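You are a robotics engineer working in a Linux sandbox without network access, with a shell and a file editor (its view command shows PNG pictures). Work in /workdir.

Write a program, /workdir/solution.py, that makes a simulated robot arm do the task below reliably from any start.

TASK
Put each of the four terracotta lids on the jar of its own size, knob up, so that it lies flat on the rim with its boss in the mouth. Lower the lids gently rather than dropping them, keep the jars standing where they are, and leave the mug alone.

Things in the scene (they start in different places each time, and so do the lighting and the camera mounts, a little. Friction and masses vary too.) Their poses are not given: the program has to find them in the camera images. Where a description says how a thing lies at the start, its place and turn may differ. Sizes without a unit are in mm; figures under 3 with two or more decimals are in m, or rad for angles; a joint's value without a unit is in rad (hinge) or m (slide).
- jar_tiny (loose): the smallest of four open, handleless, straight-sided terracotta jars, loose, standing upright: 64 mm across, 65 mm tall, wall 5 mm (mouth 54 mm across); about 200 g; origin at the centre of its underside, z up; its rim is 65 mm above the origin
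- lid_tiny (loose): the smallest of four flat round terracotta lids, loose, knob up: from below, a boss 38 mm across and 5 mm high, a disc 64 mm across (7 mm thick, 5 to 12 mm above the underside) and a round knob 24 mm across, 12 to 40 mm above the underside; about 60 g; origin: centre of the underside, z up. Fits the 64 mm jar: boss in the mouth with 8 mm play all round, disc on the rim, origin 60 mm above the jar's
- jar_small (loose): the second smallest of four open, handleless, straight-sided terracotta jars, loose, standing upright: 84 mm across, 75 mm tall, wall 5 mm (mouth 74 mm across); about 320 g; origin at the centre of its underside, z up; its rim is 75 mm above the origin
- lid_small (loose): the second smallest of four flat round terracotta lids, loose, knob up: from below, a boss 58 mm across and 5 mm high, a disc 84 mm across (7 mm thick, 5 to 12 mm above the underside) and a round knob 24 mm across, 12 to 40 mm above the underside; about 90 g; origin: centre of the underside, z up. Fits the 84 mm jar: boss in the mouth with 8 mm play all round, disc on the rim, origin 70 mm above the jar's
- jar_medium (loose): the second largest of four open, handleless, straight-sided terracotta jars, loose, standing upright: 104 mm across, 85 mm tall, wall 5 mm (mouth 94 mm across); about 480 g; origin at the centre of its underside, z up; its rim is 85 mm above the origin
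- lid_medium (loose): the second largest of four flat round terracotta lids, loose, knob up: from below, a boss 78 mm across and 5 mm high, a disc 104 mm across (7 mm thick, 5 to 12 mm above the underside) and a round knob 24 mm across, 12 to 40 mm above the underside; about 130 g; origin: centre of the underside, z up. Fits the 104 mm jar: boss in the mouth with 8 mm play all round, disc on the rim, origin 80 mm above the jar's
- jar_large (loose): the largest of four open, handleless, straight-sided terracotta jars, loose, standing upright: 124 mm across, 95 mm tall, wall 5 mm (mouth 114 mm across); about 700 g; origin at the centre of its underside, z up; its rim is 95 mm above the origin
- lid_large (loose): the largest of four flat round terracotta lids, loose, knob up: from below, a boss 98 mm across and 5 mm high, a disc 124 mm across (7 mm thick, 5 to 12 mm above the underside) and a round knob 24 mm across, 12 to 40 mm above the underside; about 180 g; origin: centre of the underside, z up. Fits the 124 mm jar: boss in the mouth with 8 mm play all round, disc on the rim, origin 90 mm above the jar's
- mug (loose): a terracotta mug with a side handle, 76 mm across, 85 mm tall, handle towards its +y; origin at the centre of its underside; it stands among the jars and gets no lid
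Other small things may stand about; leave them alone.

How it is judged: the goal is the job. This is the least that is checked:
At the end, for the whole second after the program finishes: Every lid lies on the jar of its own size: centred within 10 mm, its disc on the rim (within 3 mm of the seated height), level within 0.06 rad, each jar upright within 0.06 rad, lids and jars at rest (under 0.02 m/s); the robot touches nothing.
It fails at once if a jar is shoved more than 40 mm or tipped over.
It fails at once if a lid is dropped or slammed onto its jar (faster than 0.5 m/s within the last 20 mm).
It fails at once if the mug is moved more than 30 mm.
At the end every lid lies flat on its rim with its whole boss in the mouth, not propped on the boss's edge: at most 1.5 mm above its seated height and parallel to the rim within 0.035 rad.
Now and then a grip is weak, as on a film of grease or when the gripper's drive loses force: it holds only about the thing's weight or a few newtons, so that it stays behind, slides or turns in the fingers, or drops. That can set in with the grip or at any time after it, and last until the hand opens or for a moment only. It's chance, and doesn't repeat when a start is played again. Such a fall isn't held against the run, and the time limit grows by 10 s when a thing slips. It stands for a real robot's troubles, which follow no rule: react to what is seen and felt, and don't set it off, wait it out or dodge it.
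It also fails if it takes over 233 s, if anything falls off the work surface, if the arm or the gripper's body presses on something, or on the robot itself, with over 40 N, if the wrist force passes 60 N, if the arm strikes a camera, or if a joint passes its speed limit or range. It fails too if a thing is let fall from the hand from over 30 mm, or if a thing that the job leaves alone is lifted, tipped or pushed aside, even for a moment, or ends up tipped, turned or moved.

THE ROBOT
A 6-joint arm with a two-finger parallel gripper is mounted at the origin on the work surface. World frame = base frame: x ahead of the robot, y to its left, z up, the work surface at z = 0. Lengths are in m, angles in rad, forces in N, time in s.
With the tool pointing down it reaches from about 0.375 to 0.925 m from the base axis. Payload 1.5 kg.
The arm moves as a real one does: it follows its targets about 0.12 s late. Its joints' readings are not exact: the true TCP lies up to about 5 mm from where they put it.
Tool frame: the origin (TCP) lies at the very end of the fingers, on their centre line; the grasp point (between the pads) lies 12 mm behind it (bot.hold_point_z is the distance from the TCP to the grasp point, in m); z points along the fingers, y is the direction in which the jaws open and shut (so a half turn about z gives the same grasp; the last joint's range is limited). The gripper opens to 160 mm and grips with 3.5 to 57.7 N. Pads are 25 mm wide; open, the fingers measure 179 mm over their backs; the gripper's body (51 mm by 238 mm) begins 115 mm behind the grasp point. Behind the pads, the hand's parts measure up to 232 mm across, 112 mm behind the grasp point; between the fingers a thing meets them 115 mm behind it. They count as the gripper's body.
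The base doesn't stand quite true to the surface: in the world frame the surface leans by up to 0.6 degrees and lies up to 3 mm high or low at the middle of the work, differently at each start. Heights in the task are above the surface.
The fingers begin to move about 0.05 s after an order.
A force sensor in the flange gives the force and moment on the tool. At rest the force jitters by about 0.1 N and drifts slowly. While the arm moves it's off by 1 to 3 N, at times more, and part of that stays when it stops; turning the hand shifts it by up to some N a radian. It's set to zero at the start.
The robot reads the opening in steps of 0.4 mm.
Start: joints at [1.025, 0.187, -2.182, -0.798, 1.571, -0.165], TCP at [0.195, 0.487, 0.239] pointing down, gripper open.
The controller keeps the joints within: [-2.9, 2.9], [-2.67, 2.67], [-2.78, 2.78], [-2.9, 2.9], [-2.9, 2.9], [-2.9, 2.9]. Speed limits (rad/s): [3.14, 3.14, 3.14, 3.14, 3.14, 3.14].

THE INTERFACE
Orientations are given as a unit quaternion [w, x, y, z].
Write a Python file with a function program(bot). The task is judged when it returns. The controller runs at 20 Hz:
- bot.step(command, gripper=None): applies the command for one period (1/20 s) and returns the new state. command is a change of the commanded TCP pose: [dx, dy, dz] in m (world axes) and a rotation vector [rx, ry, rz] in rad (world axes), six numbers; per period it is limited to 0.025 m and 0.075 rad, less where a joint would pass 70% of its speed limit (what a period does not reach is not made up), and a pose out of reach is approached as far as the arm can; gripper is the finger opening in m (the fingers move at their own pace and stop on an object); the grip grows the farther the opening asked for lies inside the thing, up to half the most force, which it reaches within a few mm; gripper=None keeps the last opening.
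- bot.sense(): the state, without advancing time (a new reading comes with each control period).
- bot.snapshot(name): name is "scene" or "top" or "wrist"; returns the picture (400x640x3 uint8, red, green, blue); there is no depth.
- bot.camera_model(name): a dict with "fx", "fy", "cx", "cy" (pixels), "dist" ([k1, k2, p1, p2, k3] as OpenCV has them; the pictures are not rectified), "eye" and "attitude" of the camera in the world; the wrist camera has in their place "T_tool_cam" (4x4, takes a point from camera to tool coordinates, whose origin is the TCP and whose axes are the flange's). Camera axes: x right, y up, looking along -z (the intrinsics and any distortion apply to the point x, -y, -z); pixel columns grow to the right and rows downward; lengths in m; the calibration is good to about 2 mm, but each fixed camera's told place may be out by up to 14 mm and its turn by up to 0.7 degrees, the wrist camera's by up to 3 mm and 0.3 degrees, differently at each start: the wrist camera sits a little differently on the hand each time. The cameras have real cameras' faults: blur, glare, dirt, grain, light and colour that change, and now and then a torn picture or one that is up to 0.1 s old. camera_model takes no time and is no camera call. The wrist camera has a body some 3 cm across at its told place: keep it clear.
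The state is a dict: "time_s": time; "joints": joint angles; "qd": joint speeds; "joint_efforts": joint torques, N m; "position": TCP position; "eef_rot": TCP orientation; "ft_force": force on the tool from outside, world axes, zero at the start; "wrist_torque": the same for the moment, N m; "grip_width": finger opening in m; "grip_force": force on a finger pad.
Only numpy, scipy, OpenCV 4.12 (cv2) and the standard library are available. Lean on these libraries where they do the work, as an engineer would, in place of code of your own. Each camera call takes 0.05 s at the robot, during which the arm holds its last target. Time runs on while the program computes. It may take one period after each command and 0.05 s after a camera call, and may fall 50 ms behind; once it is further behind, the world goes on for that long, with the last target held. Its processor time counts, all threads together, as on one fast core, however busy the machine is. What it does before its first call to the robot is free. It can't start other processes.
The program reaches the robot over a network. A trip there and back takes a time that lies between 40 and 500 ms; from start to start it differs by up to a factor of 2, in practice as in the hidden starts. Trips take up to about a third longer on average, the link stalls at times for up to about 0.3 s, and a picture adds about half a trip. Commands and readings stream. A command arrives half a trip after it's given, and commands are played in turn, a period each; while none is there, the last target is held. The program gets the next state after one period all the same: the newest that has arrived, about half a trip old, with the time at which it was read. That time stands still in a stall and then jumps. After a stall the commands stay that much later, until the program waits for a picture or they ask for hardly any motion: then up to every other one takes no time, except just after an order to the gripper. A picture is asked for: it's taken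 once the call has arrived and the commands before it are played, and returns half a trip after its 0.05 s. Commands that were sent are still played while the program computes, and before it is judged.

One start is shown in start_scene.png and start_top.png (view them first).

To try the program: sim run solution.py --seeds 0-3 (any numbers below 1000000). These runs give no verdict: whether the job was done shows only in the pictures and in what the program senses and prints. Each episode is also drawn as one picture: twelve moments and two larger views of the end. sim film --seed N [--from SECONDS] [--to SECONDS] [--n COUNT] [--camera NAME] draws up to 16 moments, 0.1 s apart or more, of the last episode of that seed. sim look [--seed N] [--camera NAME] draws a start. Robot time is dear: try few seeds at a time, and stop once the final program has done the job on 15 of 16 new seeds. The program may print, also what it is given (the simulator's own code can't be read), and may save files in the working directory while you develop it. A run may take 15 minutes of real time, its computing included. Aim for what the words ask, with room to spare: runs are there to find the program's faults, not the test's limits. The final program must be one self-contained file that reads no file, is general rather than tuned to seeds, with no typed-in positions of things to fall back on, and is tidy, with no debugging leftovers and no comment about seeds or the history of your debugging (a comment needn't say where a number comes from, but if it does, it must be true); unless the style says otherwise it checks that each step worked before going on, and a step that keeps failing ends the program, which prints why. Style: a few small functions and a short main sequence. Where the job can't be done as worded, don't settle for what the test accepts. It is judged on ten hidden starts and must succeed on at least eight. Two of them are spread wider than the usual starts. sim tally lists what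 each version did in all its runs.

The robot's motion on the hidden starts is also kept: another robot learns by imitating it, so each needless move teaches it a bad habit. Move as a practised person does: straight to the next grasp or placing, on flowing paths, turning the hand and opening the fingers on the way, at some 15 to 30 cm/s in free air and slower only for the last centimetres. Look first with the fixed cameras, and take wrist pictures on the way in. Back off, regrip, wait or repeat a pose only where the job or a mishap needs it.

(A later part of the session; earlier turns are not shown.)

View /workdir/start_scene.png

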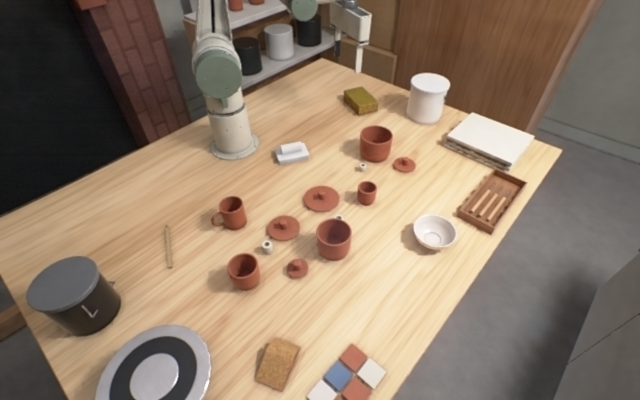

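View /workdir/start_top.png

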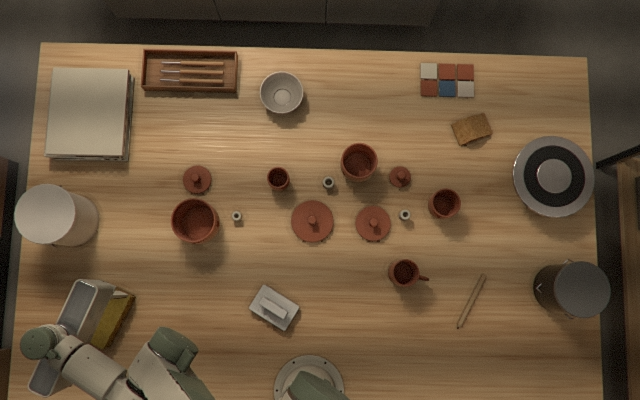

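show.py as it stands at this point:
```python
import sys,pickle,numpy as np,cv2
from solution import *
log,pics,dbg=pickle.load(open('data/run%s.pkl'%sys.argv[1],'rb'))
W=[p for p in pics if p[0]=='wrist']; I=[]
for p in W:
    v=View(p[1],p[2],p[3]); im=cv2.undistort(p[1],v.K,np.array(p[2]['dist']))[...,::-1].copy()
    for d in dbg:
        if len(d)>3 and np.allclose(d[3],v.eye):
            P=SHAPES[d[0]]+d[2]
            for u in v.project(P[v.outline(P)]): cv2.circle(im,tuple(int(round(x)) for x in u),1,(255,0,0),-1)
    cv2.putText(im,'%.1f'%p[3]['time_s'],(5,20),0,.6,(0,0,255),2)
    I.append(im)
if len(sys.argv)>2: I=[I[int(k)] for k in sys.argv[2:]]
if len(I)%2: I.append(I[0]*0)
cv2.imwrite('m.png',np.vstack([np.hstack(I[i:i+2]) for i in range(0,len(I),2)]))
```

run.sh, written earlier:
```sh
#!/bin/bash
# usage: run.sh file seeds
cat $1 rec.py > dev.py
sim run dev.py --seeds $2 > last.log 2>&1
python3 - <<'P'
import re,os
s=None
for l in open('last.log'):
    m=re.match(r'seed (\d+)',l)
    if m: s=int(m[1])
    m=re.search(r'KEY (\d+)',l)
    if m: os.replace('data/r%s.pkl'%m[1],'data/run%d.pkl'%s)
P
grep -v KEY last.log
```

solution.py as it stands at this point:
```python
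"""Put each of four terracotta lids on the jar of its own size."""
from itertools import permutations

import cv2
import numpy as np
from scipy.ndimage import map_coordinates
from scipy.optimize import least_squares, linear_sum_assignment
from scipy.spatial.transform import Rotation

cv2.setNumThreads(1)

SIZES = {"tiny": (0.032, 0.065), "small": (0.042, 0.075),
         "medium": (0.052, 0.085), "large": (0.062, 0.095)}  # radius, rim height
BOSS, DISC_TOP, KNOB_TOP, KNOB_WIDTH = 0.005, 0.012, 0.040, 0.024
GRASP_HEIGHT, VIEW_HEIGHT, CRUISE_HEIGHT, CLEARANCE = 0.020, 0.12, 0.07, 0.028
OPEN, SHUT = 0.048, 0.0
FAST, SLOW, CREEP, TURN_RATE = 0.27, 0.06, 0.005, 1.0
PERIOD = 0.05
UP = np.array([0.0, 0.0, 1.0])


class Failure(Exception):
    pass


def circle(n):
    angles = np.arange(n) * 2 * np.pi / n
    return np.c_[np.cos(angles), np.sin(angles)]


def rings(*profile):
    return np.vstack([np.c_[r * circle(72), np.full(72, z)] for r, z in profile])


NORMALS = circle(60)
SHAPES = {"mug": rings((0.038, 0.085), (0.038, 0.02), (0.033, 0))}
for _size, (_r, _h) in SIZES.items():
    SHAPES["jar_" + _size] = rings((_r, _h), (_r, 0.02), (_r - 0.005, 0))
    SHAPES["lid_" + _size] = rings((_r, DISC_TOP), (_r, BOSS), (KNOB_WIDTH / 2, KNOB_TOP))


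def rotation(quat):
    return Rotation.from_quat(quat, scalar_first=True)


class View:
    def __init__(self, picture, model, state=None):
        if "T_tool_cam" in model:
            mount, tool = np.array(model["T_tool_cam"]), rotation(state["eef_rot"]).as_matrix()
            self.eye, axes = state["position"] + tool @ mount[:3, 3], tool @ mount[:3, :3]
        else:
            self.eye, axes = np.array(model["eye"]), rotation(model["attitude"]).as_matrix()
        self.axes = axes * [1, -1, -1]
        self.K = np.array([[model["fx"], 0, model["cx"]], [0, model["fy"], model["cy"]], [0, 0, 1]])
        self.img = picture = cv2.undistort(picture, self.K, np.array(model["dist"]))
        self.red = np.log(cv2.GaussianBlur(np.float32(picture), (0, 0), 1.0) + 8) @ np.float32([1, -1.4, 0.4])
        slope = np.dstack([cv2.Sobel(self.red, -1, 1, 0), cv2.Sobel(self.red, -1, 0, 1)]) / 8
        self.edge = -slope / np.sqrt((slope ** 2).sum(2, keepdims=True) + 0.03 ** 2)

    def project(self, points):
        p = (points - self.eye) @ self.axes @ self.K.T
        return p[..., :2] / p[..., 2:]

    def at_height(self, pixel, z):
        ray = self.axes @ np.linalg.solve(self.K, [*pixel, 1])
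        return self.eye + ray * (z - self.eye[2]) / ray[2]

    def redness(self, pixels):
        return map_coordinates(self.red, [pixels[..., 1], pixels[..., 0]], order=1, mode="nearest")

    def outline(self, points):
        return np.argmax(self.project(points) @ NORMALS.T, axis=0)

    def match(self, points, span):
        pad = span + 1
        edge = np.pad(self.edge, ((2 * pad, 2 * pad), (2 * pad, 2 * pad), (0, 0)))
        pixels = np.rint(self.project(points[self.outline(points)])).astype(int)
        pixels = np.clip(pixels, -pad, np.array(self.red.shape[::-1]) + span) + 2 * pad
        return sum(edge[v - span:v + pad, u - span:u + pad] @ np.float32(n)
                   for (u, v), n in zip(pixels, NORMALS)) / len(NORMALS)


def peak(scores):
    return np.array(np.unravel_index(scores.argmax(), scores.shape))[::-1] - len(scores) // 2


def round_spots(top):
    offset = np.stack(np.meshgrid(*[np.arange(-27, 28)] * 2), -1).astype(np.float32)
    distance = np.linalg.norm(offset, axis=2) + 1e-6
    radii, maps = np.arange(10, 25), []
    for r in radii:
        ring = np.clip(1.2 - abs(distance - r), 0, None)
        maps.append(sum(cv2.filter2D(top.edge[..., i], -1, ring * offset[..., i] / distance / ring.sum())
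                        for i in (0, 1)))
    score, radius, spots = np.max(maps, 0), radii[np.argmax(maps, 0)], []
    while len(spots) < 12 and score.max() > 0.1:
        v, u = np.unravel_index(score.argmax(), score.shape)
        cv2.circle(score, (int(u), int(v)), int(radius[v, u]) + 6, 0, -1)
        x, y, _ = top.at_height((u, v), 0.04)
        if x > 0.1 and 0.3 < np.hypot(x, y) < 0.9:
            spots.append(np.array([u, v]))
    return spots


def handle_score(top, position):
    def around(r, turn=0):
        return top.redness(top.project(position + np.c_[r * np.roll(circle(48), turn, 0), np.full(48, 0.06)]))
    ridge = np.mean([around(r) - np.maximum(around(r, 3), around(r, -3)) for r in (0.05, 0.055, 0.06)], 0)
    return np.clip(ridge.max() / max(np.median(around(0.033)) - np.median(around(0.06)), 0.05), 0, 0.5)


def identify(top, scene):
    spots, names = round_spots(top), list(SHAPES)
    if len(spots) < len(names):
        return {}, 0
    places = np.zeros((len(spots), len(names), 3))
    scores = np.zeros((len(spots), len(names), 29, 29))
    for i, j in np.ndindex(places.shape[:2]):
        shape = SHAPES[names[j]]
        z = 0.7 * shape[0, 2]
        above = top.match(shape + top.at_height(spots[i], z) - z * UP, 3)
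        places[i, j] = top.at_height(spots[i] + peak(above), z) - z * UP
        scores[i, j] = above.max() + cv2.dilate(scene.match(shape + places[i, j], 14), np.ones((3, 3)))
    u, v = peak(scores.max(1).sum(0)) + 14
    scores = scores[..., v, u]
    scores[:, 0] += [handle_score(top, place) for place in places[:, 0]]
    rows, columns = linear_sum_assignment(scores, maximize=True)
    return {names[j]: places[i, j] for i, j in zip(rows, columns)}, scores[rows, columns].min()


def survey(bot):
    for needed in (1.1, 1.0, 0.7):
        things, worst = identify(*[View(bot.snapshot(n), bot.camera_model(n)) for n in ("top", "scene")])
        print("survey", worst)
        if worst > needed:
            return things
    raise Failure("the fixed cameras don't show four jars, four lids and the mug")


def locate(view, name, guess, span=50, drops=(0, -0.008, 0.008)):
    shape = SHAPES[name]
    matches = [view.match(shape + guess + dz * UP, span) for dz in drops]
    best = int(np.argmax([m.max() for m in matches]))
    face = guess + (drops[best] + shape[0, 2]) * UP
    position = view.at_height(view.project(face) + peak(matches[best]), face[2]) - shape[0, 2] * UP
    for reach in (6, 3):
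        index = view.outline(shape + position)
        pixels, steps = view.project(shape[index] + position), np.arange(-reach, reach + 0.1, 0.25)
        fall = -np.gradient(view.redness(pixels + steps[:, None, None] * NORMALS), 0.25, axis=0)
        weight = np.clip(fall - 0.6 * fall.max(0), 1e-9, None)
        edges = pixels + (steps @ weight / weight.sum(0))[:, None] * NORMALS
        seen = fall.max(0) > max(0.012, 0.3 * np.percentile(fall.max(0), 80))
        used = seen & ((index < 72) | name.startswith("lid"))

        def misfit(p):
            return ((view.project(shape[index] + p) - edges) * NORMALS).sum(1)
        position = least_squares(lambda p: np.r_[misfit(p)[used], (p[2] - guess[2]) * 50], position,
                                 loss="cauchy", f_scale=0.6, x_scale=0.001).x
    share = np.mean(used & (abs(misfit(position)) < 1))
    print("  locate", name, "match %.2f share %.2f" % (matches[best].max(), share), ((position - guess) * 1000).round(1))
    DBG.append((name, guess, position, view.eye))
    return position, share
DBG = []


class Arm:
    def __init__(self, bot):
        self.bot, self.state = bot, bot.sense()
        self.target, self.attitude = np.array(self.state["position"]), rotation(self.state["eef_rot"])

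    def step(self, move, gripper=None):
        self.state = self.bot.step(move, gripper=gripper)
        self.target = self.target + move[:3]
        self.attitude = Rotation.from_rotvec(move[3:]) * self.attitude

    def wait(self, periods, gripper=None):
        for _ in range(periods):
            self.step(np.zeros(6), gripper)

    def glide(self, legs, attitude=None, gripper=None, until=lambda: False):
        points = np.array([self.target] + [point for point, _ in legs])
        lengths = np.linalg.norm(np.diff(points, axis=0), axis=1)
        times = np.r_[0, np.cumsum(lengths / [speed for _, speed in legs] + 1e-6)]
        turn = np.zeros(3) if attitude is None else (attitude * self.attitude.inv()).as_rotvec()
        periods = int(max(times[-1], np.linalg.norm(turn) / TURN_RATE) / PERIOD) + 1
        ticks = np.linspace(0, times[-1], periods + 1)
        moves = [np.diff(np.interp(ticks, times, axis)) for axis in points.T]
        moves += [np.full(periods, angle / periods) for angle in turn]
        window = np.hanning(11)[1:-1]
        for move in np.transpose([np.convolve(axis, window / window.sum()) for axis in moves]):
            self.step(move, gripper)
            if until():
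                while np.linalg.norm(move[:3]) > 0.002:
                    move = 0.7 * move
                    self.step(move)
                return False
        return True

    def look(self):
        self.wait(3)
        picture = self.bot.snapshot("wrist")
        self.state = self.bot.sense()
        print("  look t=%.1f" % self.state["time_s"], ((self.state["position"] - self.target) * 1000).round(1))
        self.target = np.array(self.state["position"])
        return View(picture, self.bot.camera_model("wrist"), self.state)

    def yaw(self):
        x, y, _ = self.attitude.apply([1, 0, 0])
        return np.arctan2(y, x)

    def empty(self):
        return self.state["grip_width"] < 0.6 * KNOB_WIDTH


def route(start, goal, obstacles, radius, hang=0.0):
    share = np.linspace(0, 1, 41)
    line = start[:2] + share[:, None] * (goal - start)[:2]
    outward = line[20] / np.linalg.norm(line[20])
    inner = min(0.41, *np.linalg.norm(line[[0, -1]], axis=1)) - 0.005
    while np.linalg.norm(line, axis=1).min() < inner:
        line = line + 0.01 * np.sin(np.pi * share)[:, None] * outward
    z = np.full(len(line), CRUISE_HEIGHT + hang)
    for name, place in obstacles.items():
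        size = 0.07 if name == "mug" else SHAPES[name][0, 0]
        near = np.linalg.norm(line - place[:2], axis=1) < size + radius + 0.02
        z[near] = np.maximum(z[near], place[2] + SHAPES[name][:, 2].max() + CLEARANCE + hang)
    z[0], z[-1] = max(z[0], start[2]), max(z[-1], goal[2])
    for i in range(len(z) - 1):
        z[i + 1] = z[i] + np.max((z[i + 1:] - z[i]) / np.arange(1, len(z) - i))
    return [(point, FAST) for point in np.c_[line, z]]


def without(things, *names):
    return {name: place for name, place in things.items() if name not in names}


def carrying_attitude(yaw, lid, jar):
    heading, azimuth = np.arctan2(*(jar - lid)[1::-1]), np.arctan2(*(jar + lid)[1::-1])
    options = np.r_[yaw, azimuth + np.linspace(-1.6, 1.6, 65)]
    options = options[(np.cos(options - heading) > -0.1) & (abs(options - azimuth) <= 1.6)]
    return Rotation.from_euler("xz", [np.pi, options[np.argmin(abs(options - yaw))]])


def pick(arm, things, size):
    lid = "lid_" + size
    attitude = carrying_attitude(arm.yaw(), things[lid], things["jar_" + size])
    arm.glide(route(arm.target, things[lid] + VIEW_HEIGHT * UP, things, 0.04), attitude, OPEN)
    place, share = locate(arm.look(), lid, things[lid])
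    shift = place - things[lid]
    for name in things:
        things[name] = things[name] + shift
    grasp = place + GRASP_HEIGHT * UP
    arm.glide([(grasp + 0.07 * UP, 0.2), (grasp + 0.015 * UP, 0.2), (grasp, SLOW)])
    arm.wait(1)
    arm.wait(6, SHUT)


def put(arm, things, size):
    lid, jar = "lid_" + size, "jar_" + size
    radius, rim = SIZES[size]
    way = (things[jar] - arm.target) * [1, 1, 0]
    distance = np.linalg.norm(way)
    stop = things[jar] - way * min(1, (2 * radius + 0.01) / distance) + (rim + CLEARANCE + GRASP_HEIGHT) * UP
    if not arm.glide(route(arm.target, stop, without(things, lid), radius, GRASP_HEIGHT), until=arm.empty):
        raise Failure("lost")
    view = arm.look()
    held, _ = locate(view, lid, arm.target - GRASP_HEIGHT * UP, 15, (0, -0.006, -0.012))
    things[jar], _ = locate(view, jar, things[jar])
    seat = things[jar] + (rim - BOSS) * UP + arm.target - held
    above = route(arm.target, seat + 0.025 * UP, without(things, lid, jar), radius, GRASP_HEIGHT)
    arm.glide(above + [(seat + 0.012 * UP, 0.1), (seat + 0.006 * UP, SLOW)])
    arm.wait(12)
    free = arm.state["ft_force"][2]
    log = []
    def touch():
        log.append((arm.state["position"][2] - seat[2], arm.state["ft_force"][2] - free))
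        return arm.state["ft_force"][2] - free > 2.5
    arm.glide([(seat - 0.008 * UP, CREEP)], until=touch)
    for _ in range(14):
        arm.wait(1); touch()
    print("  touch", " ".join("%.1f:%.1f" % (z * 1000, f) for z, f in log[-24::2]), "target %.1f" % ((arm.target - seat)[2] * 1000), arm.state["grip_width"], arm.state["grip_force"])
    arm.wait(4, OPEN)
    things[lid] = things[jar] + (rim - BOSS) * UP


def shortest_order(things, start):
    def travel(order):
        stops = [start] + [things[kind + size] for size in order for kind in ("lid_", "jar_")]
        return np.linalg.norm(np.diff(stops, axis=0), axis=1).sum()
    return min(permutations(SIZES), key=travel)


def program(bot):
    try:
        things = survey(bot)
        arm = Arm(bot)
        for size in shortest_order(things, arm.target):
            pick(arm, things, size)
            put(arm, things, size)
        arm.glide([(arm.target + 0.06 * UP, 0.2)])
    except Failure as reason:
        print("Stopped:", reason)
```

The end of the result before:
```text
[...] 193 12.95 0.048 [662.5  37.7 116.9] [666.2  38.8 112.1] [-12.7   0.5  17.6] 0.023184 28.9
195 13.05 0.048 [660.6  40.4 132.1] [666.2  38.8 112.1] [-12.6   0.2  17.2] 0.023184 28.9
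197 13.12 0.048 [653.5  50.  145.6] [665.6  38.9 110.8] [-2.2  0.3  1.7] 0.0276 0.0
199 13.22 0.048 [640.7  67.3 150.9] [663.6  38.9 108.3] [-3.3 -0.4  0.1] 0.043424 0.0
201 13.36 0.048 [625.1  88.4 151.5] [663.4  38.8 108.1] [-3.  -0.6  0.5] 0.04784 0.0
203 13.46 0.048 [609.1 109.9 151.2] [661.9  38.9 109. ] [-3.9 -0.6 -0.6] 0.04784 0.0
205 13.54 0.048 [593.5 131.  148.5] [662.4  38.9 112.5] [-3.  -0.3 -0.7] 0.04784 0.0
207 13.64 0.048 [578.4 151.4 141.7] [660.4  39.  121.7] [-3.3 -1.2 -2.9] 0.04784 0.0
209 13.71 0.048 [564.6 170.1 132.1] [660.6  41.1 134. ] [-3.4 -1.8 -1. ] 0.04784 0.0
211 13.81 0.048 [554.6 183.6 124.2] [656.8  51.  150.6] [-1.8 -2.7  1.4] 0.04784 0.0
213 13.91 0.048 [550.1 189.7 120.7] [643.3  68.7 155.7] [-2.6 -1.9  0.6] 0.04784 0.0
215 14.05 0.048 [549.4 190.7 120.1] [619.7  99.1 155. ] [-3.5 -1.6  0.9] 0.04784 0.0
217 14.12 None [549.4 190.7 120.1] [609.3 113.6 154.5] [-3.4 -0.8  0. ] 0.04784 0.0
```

```bash
cd /workdir; python3 - <<'E'
s=open('solution.py').read()
a=s.index('def locate('); b=s.index('class Arm:')
s=s[:a]+'''def fit_edges(view, points, normals, position, strength):
    for reach in (4, 2) if len(points) == 60 else (2, 1.5):
        pixels, steps = view.project(points + position), np.arange(-reach, reach + 0.1, 0.25)
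        response = strength(pixels + steps[:, None, None] * normals, normals)
        weight = np.clip(response - 0.8 * response.max(0), 1e-9, None)
        edges = pixels + (steps @ weight / weight.sum(0))[:, None] * normals
        seen = (abs(steps[response.argmax(0)]) < reach) & (response.max(0) > 1)

        def misfit(p):
            return ((view.project(points + p) - edges) * normals).sum(1)
        position = least_squares(lambda p: misfit(p) * seen, position, loss="cauchy", f_scale=0.5, x_scale=0.001).x
    return position, np.mean(seen & (abs(misfit(position)) < 1))


def locate_lid(view, name, guess, span=50, drops=(0, -0.008, 0.008)):
    disc = SHAPES[name][:144]
    matches = [view.match(disc + guess + dz * UP, span) for dz in drops]
    best = int(np.argmax([m.max() for m in matches]))
    face = guess + (drops[best] + DISC_TOP) * UP
    position = view.at_height(view.project(face) + peak(matches[best]), face[2]) - DISC_TOP * UP
    position, share = fit_edges(view, disc[view.outline(disc + position)], NORMALS, position, view.fade)
    print("  locate", name, "match %.2f share %.2f" % (matches[best].max(), share), ((position - guess) * 1000).round(1))
    DBG.append((name, guess, position, view.eye))
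    return position, share


def locate_jar(view, name, guess):
    radius, _, rim = SHAPES[name][0]
    centre = view.project(guess + rim * UP) + peak(view.match(SHAPES[name] + guess, 50))
    edges = [rings((radius - inset, rim)) for inset in (0.0, 0.0043)]
    points = np.vstack([edge[view.outline(edge + view.at_height(centre, guess[2] + rim) - rim * UP)] for edge in edges])
    normals = np.vstack([NORMALS, NORMALS])
    shifts = np.mgrid[-8:9, -8:9].reshape(2, -1).T
    heights = guess[2] + rim + np.arange(-0.015, 0.016, 0.0025)
    pixels = view.project(np.array([view.at_height(centre, z) - rim * UP + points for z in heights]))
    scores = np.sqrt(view.contrast(pixels[:, None] + shifts[:, None], normals)).mean(-1)
    i, j = np.unravel_index(scores.argmax(), scores.shape)
    position, share = fit_edges(view, points, normals, view.at_height(centre + shifts[j], heights[i]) - rim * UP, view.contrast)
    print("  locate", name, "share %.2f" % share, ((position - guess) * 1000).round(1))
    DBG.append((name, guess, position, view.eye))
    return position, share
DBG = []


'''+s[b:]
s=s.replace('''    def outline(self, points):''','''    def fade(self, pixels, normals):
        return (self.redness(pixels - normals / 2) - self.redness(pixels + normals / 2)) / 0.012

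    def contrast(self, pixels, normals):
        inner, outer = (cv2.remap(self.colour, np.float32(pixels + side * normals).reshape(-1, len(normals), 2),
                                  None, cv2.INTER_LINEAR) for side in (-0.7, 0.7))
        return np.linalg.norm(inner - outer, axis=2).reshape(pixels.shape[:-1]) / 3

    def outline(self, points):''')
s=s.replace('''        self.red = np.log(cv2.GaussianBlur(np.float32(picture), (0, 0), 1.0) + 8)''','''        self.colour = cv2.GaussianBlur(np.float32(picture), (0, 0), 0.9)
        self.red = np.log(self.colour + 8)''')
s=s.replace('locate(arm.look(), lid','locate_lid(arm.look(), lid').replace('held, _ = locate(','held, _ = locate_lid(').replace('things[jar], _ = locate(','things[jar], _ = locate_jar(')
a=s.index('    arm.glide(above +'); b=s.index('    things[lid] = things[jar] + (rim')
s=s[:a]+'''    arm.glide(above + [(seat + 0.012 * UP, 0.1), (seat + 0.003 * UP, SLOW)])
    if size in ("tiny", "large"):
        L = []
        for w in (0.021, 0.022, 0.0225, 0.023, 0.0233, 0.0235):
            for _ in range(5):
                arm.wait(1, w); L.append(arm.state["grip_force"])
        for _ in range(14):
            arm.wait(1); L.append(arm.state["grip_force"])
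        print(np.round(L, 1), arm.state["grip_width"])
    else:
        arm.wait(12, 0.0232)
    free = arm.state["ft_force"][2]
    log = []
    def touch():
        log.append((arm.state["position"][2] - seat[2], arm.state["ft_force"][2] - free))
    arm.glide([(seat - 0.006 * UP, 0.02)], until=touch)
    for _ in range(14):
        arm.wait(1); touch()
    print("  touch", " ".join("%.1f:%.1f" % (z * 1000, f) for z, f in log[-20:]), arm.state["grip_width"], arm.state["grip_force"])
    arm.wait(4, OPEN)
'''+s[b:]
s=s.replace('GRASP_HEIGHT, VIEW_HEIGHT, CRUISE_HEIGHT, CLEARANCE = 0.020','GRASP_HEIGHT, VIEW_HEIGHT, CRUISE_HEIGHT, CLEARANCE = 0.021').replace('self.wait(3)','self.wait(4)')
open('solution.py','w').write(s)
E
./run.sh solution.py 2-3
```

```text
seed 2: ran (30.05 s, 0.57 s of it while the program computed)
  peaks (forces smoothed over 0.04 s; joint_speed as a share of its limit): {'wrist_N': 39.64, 'joint_speed': 0.28}
  printed:
    survey 1.6577633619308472
      look t=3.8 [2.9 5.3 4.8]
      locate lid_medium match 0.79 share 0.87 [-12.1  -6.7  -0.8]
      look t=7.6 [-0.7 -0.1 -0.4]
      locate lid_medium match 0.62 share 0.67 [-1.7 -2.1 -1.4]
      locate jar_medium share 0.84 [-4.7 -3.  -1.2]
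      touch 3.4:0.1 3.4:-0.1 3.4:-0.1 3.4:-0.3 3.4:-0.1 3.2:-0.1 2.8:0.0 -0.8:-0.7 -1.0:8.3 -1.1:14.3 -1.0:26.0 -1.0:29.7 -1.2:32.0 -1.4:31.6 -1.7:32.1 -1.9:35.8 -1.8:36.9 -1.8:36.9 -1.8:37.2 -1.8:36.8 0.023552 17.181622087955475
      look t=14.6 [1.1 0.4 0.3]
      locate lid_large match 0.78 share 0.92 [-1.4 -2.1 -2.8]
      look t=18.0 [-1.4 -0.5 -0.9]
      locate lid_large match 0.74 share 0.75 [ 1.  -0.4 -1.6]
      locate jar_large share 0.42 [ 1.1  3.3 -1.1]
    [28.8 28.8 28.8 28.8 28.8 28.8 28.8 28.8 28.8 28.8 28.8 28.8 28.8 28.8
     28.8 28.8 28.8 28.8 28.8 28.8 28.8 28.8 28.8 28.8 28.8 28.8 24.4 21.7
     21.4 21.4 21.4 17.2 14.8 14.  13.9 13.9 13.9 12.4 12.4  9.9  9.3  9.3
      9.3  9.3] 0.023552
      touch 3.8:-0.2 3.8:-0.1 3.8:-0.1 3.9:0.3 2.9:1.0 2.2:0.2 1.8:-0.0 1.7:0.8 1.5:9.1 1.5:17.7 1.3:20.9 0.9:23.2 0.2:23.5 -0.4:23.2 -0.9:23.1 -0.9:23.1 -0.9:23.1 -1.3:23.4 -1.7:23.1 -2.0:23.3 0.023552 9.878590106964111
      look t=25.4 [0.8 0.  1. ]
      locate lid_small match 0.88 share 1.00 [ 1.1 -1.5  2.1]
    Stopped: lost
seed 3: ran (49.58 s, 0.68 s of it while the program computed)
  peaks (forces smoothed over 0.04 s; joint_speed as a share of its limit): {'wrist_N': 34.75, 'joint_speed': 0.28}
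  printed:
    survey 1.456798791885376
      look t=4.9 [0.6 1.1 0.9]
      locate lid_large match 0.82 share 0.92 [ 5.4 13.6  2.5]
      look t=8.4 [-0.2  0.3 -0.3]
      locate lid_large match 0.62 share 0.72 [-1.4  0.7 -4.6]
      locate jar_large share 0.88 [-4.2 -4.5 -7.4]
    [28.8 28.8 28.8 28.8 28.8 28.8 28.8 28.8 28.8 28.8 28.8 28.8 28.8 28.8
     28.8 28.8 28.8 28.8 28.8 28.8 28.8 28.8 28.8 28.8 28.8 28.8 28.8 28.8
     19.9 19.5 19.4 19.4 19.4 14.9 13.  12.7 12.6 12.6  9.6  8.6  8.4  8.4
      8.4  8.4] 0.023552
      touch 3.6:0.3 3.6:-0.3 3.6:0.0 3.5:0.2 3.3:0.2 3.0:0.8 2.0:7.2 2.0:11.5 1.9:18.1 1.6:19.5 1.5:18.7 1.3:19.2 0.7:20.0 0.1:20.4 -0.5:21.0 -0.9:21.1 -1.4:21.2 -1.6:21.8 -1.8:20.5 -1.9:22.8 0.023552 9.583491906523705
      look t=16.5 [0.3 0.7 0.8]
      locate lid_tiny match 0.88 share 0.88 [-3.9 -5.3 -6.9]
      look t=21.2 [ 0.3 -0.2 -0.2]
      locate lid_tiny match 0.69 share 0.78 [-3.1  0.8 -6.4]
      locate jar_tiny share 0.81 [-5.7 -0.8 -4.1]
    [28.8 28.8 28.8 28.9 28.9 28.9 28.9 28.9 28.8 28.9 28.9 28.9 28.9 28.9
     28.8 28.8 28.8 28.8 28.9 28.8 28.9 28.8 28.8 28.9 28.8 28.9 28.9 28.8
     28.9 21.9 20.2 19.9 19.9 19.9 19.9 19.9 15.2 13.2 12.9 12.9 10.1  8.6
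      8.5  8.5] 0.023552
      touch 3.0:-0.1 3.0:-0.3 3.0:-0.4 3.0:-0.2 3.0:-0.1 2.9:0.3 2.3:0.2 1.6:-0.0 0.8:-0.1 0.2:6.8 0.2:15.1 0.1:17.3 -0.1:21.1 -0.5:21.4 -1.1:23.7 -1.6:22.8 -2.0:21.0 -2.2:23.2 -2.2:23.8 -2.2:23.8 0.02392 11.118475645780563
      look t=28.9 [-1.1 -1.3 -0. ]
      locate lid_small match 0.88 share 0.95 [-0.1 -0.6  3.2]
      look t=33.2 [ 0.6 -0.1  0. ]
      locate lid_small match 0.59 share 0.55 [-2.8  0.8 -3.9]
      locate jar_small share 0.92 [0.7 0.3 0.1]
      touch 3.2:0.7 3.1:0.4 3.1:0.5 3.1:0.4 3.0:0.5 3.0:0.4 2.7:0.6 2.3:0.5 1.7:0.6 0.9:0.4 -0.3:-0.0 -1.3:4.5 -1.2:4.6 -1.2:3.6 -1.2:4.6 -1.2:19.1 -1.1:19.6 -1.1:21.7 -1.1:22.2 -1.1:21.5 0.023552 15.930076092481613
      look t=38.7 [-0.1  1.9  0.6]
      locate lid_medium match 0.83 share 0.82 [1.6 2.3 3.8]
      look t=43.3 [ 0.7 -0.4 -0.4]
      locate lid_medium match 0.67 share 0.68 [-3.7  2.3 -4.1]
      locate jar_medium share 0.82 [-5.4  1.  -7.8]
      touch 3.0:0.5 3.0:0.4 3.0:0.8 2.9:0.8 2.8:0.9 2.4:0.9 1.8:0.9 1.0:0.7 0.2:1.2 0.1:5.6 0.1:12.3 0.2:20.9 0.2:26.3 0.1:29.3 -0.1:33.4 -0.2:32.4 -0.7:30.3 -0.6:33.2 -0.6:34.2 -0.6:34.7 0.023552 16.174807995557785
seed 2 drawn, picture: /workdir/pics/film_23_2.png
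seed 3 drawn, picture: /workdir/pics/film_23_3.png
2 run
```

```bash
cd /workdir; sim film --seed 2 --from 26 --to 30 --n 12 --camera wrist; python3 show.py 2; python3 - <<'E'
import pickle,numpy as np
np.set_printoptions(precision=1,suppress=True,linewidth=200)
log,pics,dbg=pickle.load(open('/workdir/data/run2.pkl','rb'))
for l in log[-45:]:
    s=l[2]; print(round(s['time_s'],2),l[1],s['position']*1e3,s['ft_force'],s['grip_width'],round(s['grip_force'],1))
E
```

View /workdir/m.png

View /workdir/pics/film_23_2.png

```text
picture: /workdir/pics/part_0_2.png
26.0 None [ 571.2 -182.9  117.5] [-0.9 -0.7 -0.1] 0.04784 0.0
26.02 None [ 571.2 -182.9  117.5] [-0.9 -0.8 -0.1] 0.04784 0.0
26.07 None [ 571.2 -182.8  117.3] [-1.  -1.  -0.1] 0.04784 0.0
26.12 None [ 571.4 -182.9  117.2] [-1.2 -1.1 -0. ] 0.04784 0.0
26.18 None [ 571.8 -183.1  116.8] [-1.4 -1.2  0.3] 0.04784 0.0
26.26 None [ 573.1 -183.7  114. ] [-1.3 -1.1  1.1] 0.04784 0.0
26.31 None [ 573.7 -184.   109.9] [-1.1 -1.5  1.5] 0.04784 0.0
26.36 None [ 573.7 -184.   103.5] [-0.5 -0.7  1.2] 0.04784 0.0
26.37 None [ 573.7 -184.   102.2] [-0.7 -1.   0.6] 0.04784 0.0
26.37 None [ 573.7 -184.   102.2] [-0.7 -1.   0.6] 0.04784 0.0
26.37 None [ 573.7 -184.   102.2] [-0.7 -1.   0.6] 0.04784 0.0
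26.57 None [ 572.4 -183.5   64.9] [-0.7 -1.8 -0.2] 0.04784 0.0
26.62 None [ 572.  -183.3   55.6] [ 0.2 -1.  -0. ] 0.04784 0.0
26.63 None [ 571.8 -183.2   52.6] [ 0.1 -0.6  0.4] 0.04784 0.0
26.63 0.0 [ 571.8 -183.2   52.6] [ 0.1 -0.6  0.4] 0.04784 0.0
26.63 0.0 [ 571.8 -183.2   52.6] [ 0.1 -0.6  0.4] 0.04784 0.0
26.66 0.0 [ 571.4 -183.1   48.2] [ 0.  -0.3  0.1] 0.04784 0.0
26.71 0.0 [ 570.2 -182.5   40.2] [-0.1 -0.9 -1.9] 0.04784 0.0
26.76 0.0 [ 568.6 -181.9   34.9] [-1.1 -0.9 -2.7] 0.04784 0.0
26.81 0.0 [ 569.2 -182.2   34.3] [-2.5 -1.  -0.7] 0.04784 0.0
26.99 None [ 572.4 -184.4   27.7] [-1.6 -0.2 -0.8] 0.04784 0.0
27.04 None [ 571.4 -183.9   24.1] [-1.1 -0.6 -0.5] 0.04784 0.0
27.12 None [ 571.  -183.9   20.9] [-1.2 -0.8 -0.5] 0.04784 0.0
27.17 None [ 571.2 -184.1   19.9] [-0.5 -1.1  0.1] 0.04784 0.0
27.22 None [ 571.5 -184.2   19.6] [-0.6 -0.6 -0.2] 0.04784 0.0
27.26 None [ 571.6 -184.3   19.6] [-1.1 -0.5  0.5] 0.04784 0.0
27.26 None [ 571.6 -184.3   19.6] [-1.1 -0.5  0.5] 0.04784 0.0
27.26 None [ 571.6 -184.3   19.6] [-1.1 -0.5  0.5] 0.04784 0.0
27.31 None [ 571.8 -184.4   19.7] [-1.  -0.7  0.6] 0.04232 0.0
27.36 None [ 571.9 -184.4   19.8] [-0.9 -0.5  0. ] 0.033856 0.0
27.41 None [ 571.8 -184.2   19.7] [-1.3 -0.6  0.8] 0.024288 0.2
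27.46 None [ 571.9 -184.3   19.7] [-0.8 -1.1 -0.3] 0.023552 28.8
27.53 None [ 571.8 -184.3   19.7] [-0.9 -1.6 -0.3] 0.023552 28.8
27.58 None [ 571.8 -184.3   19.7] [-0.8 -1.2 -0.3] 0.023552 28.8
27.63 None [ 571.8 -184.3   19.7] [-0.8 -1.3 -0.3] 0.023552 12.1
27.77 None [ 570.5 -183.8   23.4] [-0.7 -1.3 -2.9] 0.02392 6.2
27.82 None [ 570.1 -183.7   28.8] [-0.9 -1.7 -3.2] 0.023552 6.2
27.87 None [ 570.1 -183.7   37. ] [-1.5 -0.7 -2.7] 0.023184 6.1
27.91 None [ 570.4 -183.8   45.5] [-0.9 -0.5 -0.8] 0.012144 0.0
27.96 None [ 571.1 -184.    57.1] [-0.4 -1.3 -1.4] 0.004048 0.0
28.01 None [ 572.  -182.9   69. ] [-0.1 -2.3  0.2] 0.001472 0.0
28.06 None [ 573.1 -179.4   79.8] [-1.1 -3.5  0.6] 0.000368 0.0
28.1 None [ 573.7 -174.7   87.2] [-1.  -2.6  1.8] 0.000368 0.0
28.11 None [ 573.8 -173.5   88.5] [-1.2 -2.5  2. ] 0.000368 0.0
28.16 None [ 574.1 -165.1   94.9] [-1.7 -3.7 -0.1] 0.000368 0.0
```

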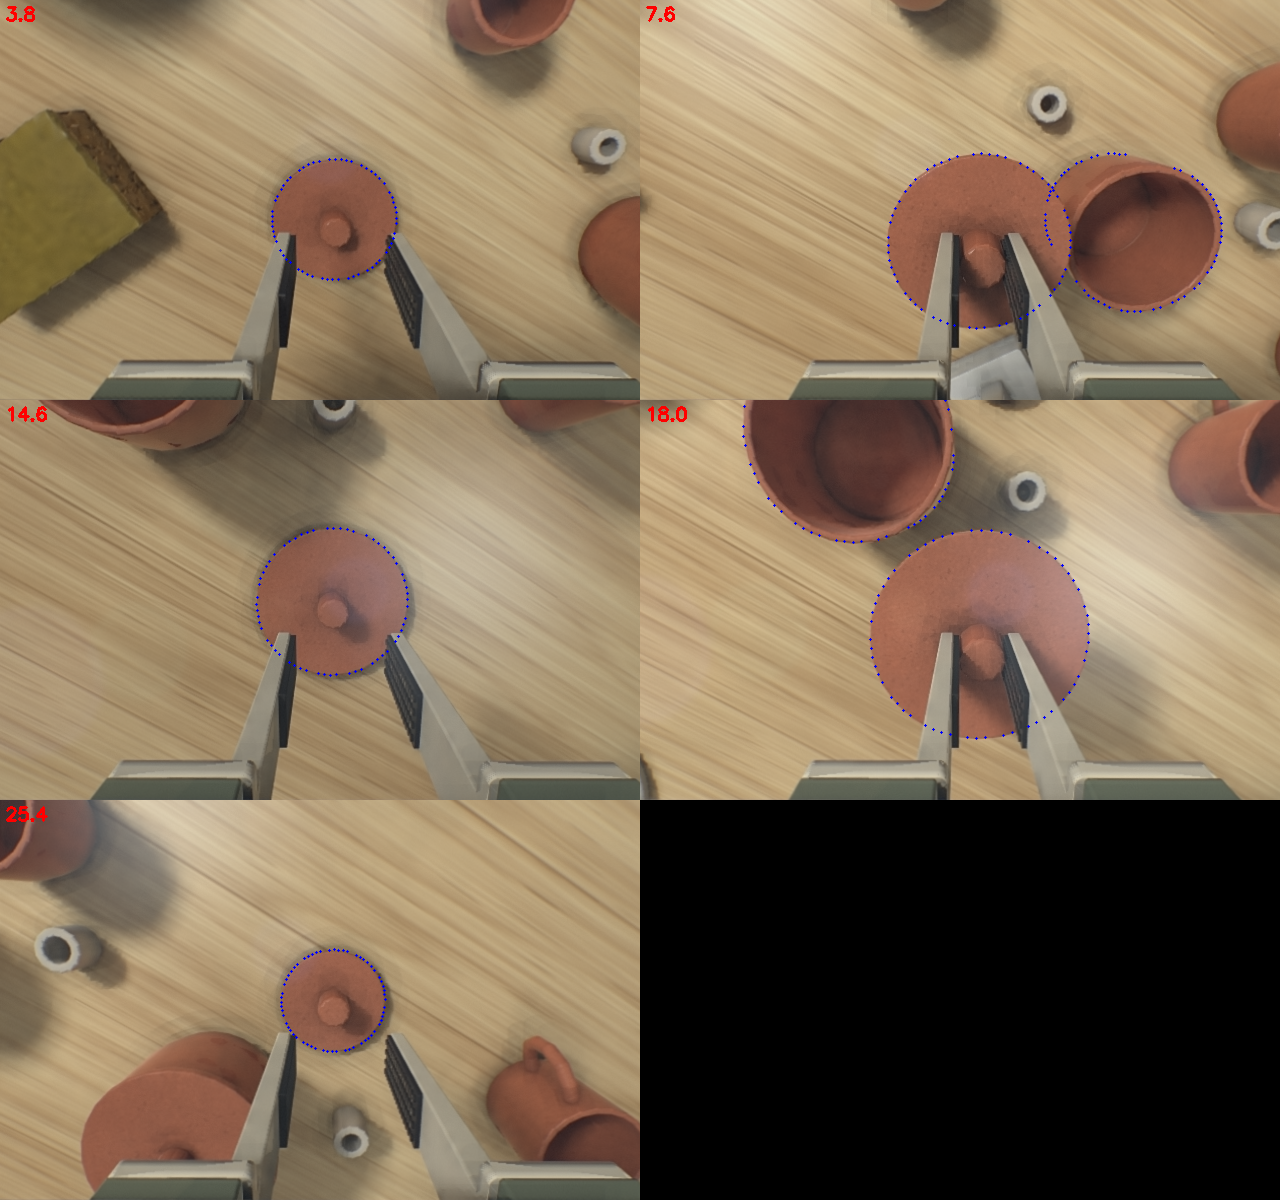

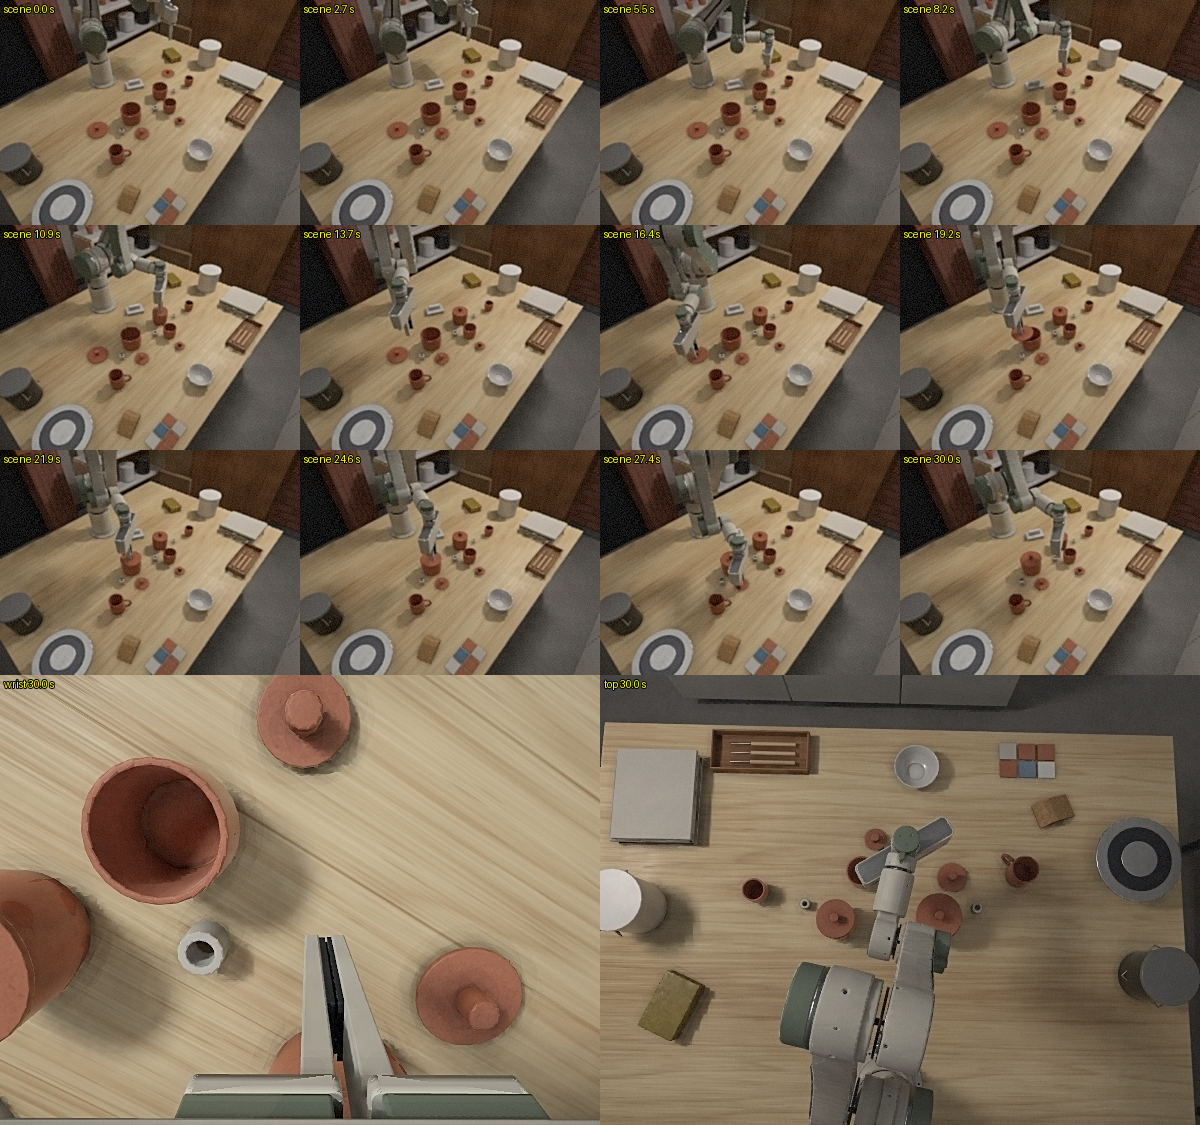

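```bash
cd /workdir; cat > t2.py <<'E'
from solution import *
import pickle,sys
def knob(view,pos):
    top=rings((KNOB_WIDTH/2,KNOB_TOP))+pos
    px=view.project(top[view.outline(top)])+np.mgrid[-5:6,-5:6].reshape(2,-1).T[:,None]
    a,b=view.contrast(px,NORMALS),view.contrast(px,NORMALS[:,::-1]*[1,-1])
    return ((a-b)/(a+b+0.5)).mean(1).max()
for seed in sys.argv[1:]:
    log,pics,dbg=pickle.load(open('data/run%s.pkl'%seed,'rb'))
    for p in pics[2:]:
        v=View(*p[1:4]); out=[]
        for d in dbg:
            if len(d)>3 and np.allclose(d[3],v.eye):
                pos=d[2] if d[0][0]=='l' else d[2]+(SHAPES[d[0]][0,2]-BOSS)*UP
                out.append('%s %.2f (off %.2f %.2f)'%(d[0],knob(v,pos),knob(v,pos+[.015,0,0]),knob(v,pos+[0.01,.1,0])))
        print(seed,out)
E
python3 t2.py 2 3
```

```text
2 ['lid_medium 0.61 (off 0.11 0.01)']
2 ['lid_medium 0.47 (off 0.07 0.05)', 'jar_medium 0.06 (off 0.17 0.11)']
2 ['lid_large 0.53 (off 0.07 0.12)']
2 ['lid_large 0.40 (off 0.06 0.02)', 'jar_large 0.10 (off -0.03 0.00)']
2 ['lid_small 0.60 (off 0.04 0.05)']
3 ['lid_large 0.50 (off 0.15 0.03)']
3 ['lid_large 0.43 (off 0.17 0.08)', 'jar_large 0.12 (off 0.11 0.09)']
3 ['lid_tiny 0.53 (off 0.23 0.24)']
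3 ['lid_tiny 0.42 (off 0.30 0.03)', 'jar_tiny 0.20 (off 0.25 0.06)']
3 ['lid_small 0.50 (off 0.12 0.05)']
3 ['lid_small 0.37 (off 0.24 0.08)', 'jar_small 0.17 (off 0.14 0.04)']
3 ['lid_medium 0.44 (off 0.14 0.06)']
3 ['lid_medium 0.34 (off 0.21 0.11)', 'jar_medium 0.24 (off -0.04 0.07)']
```

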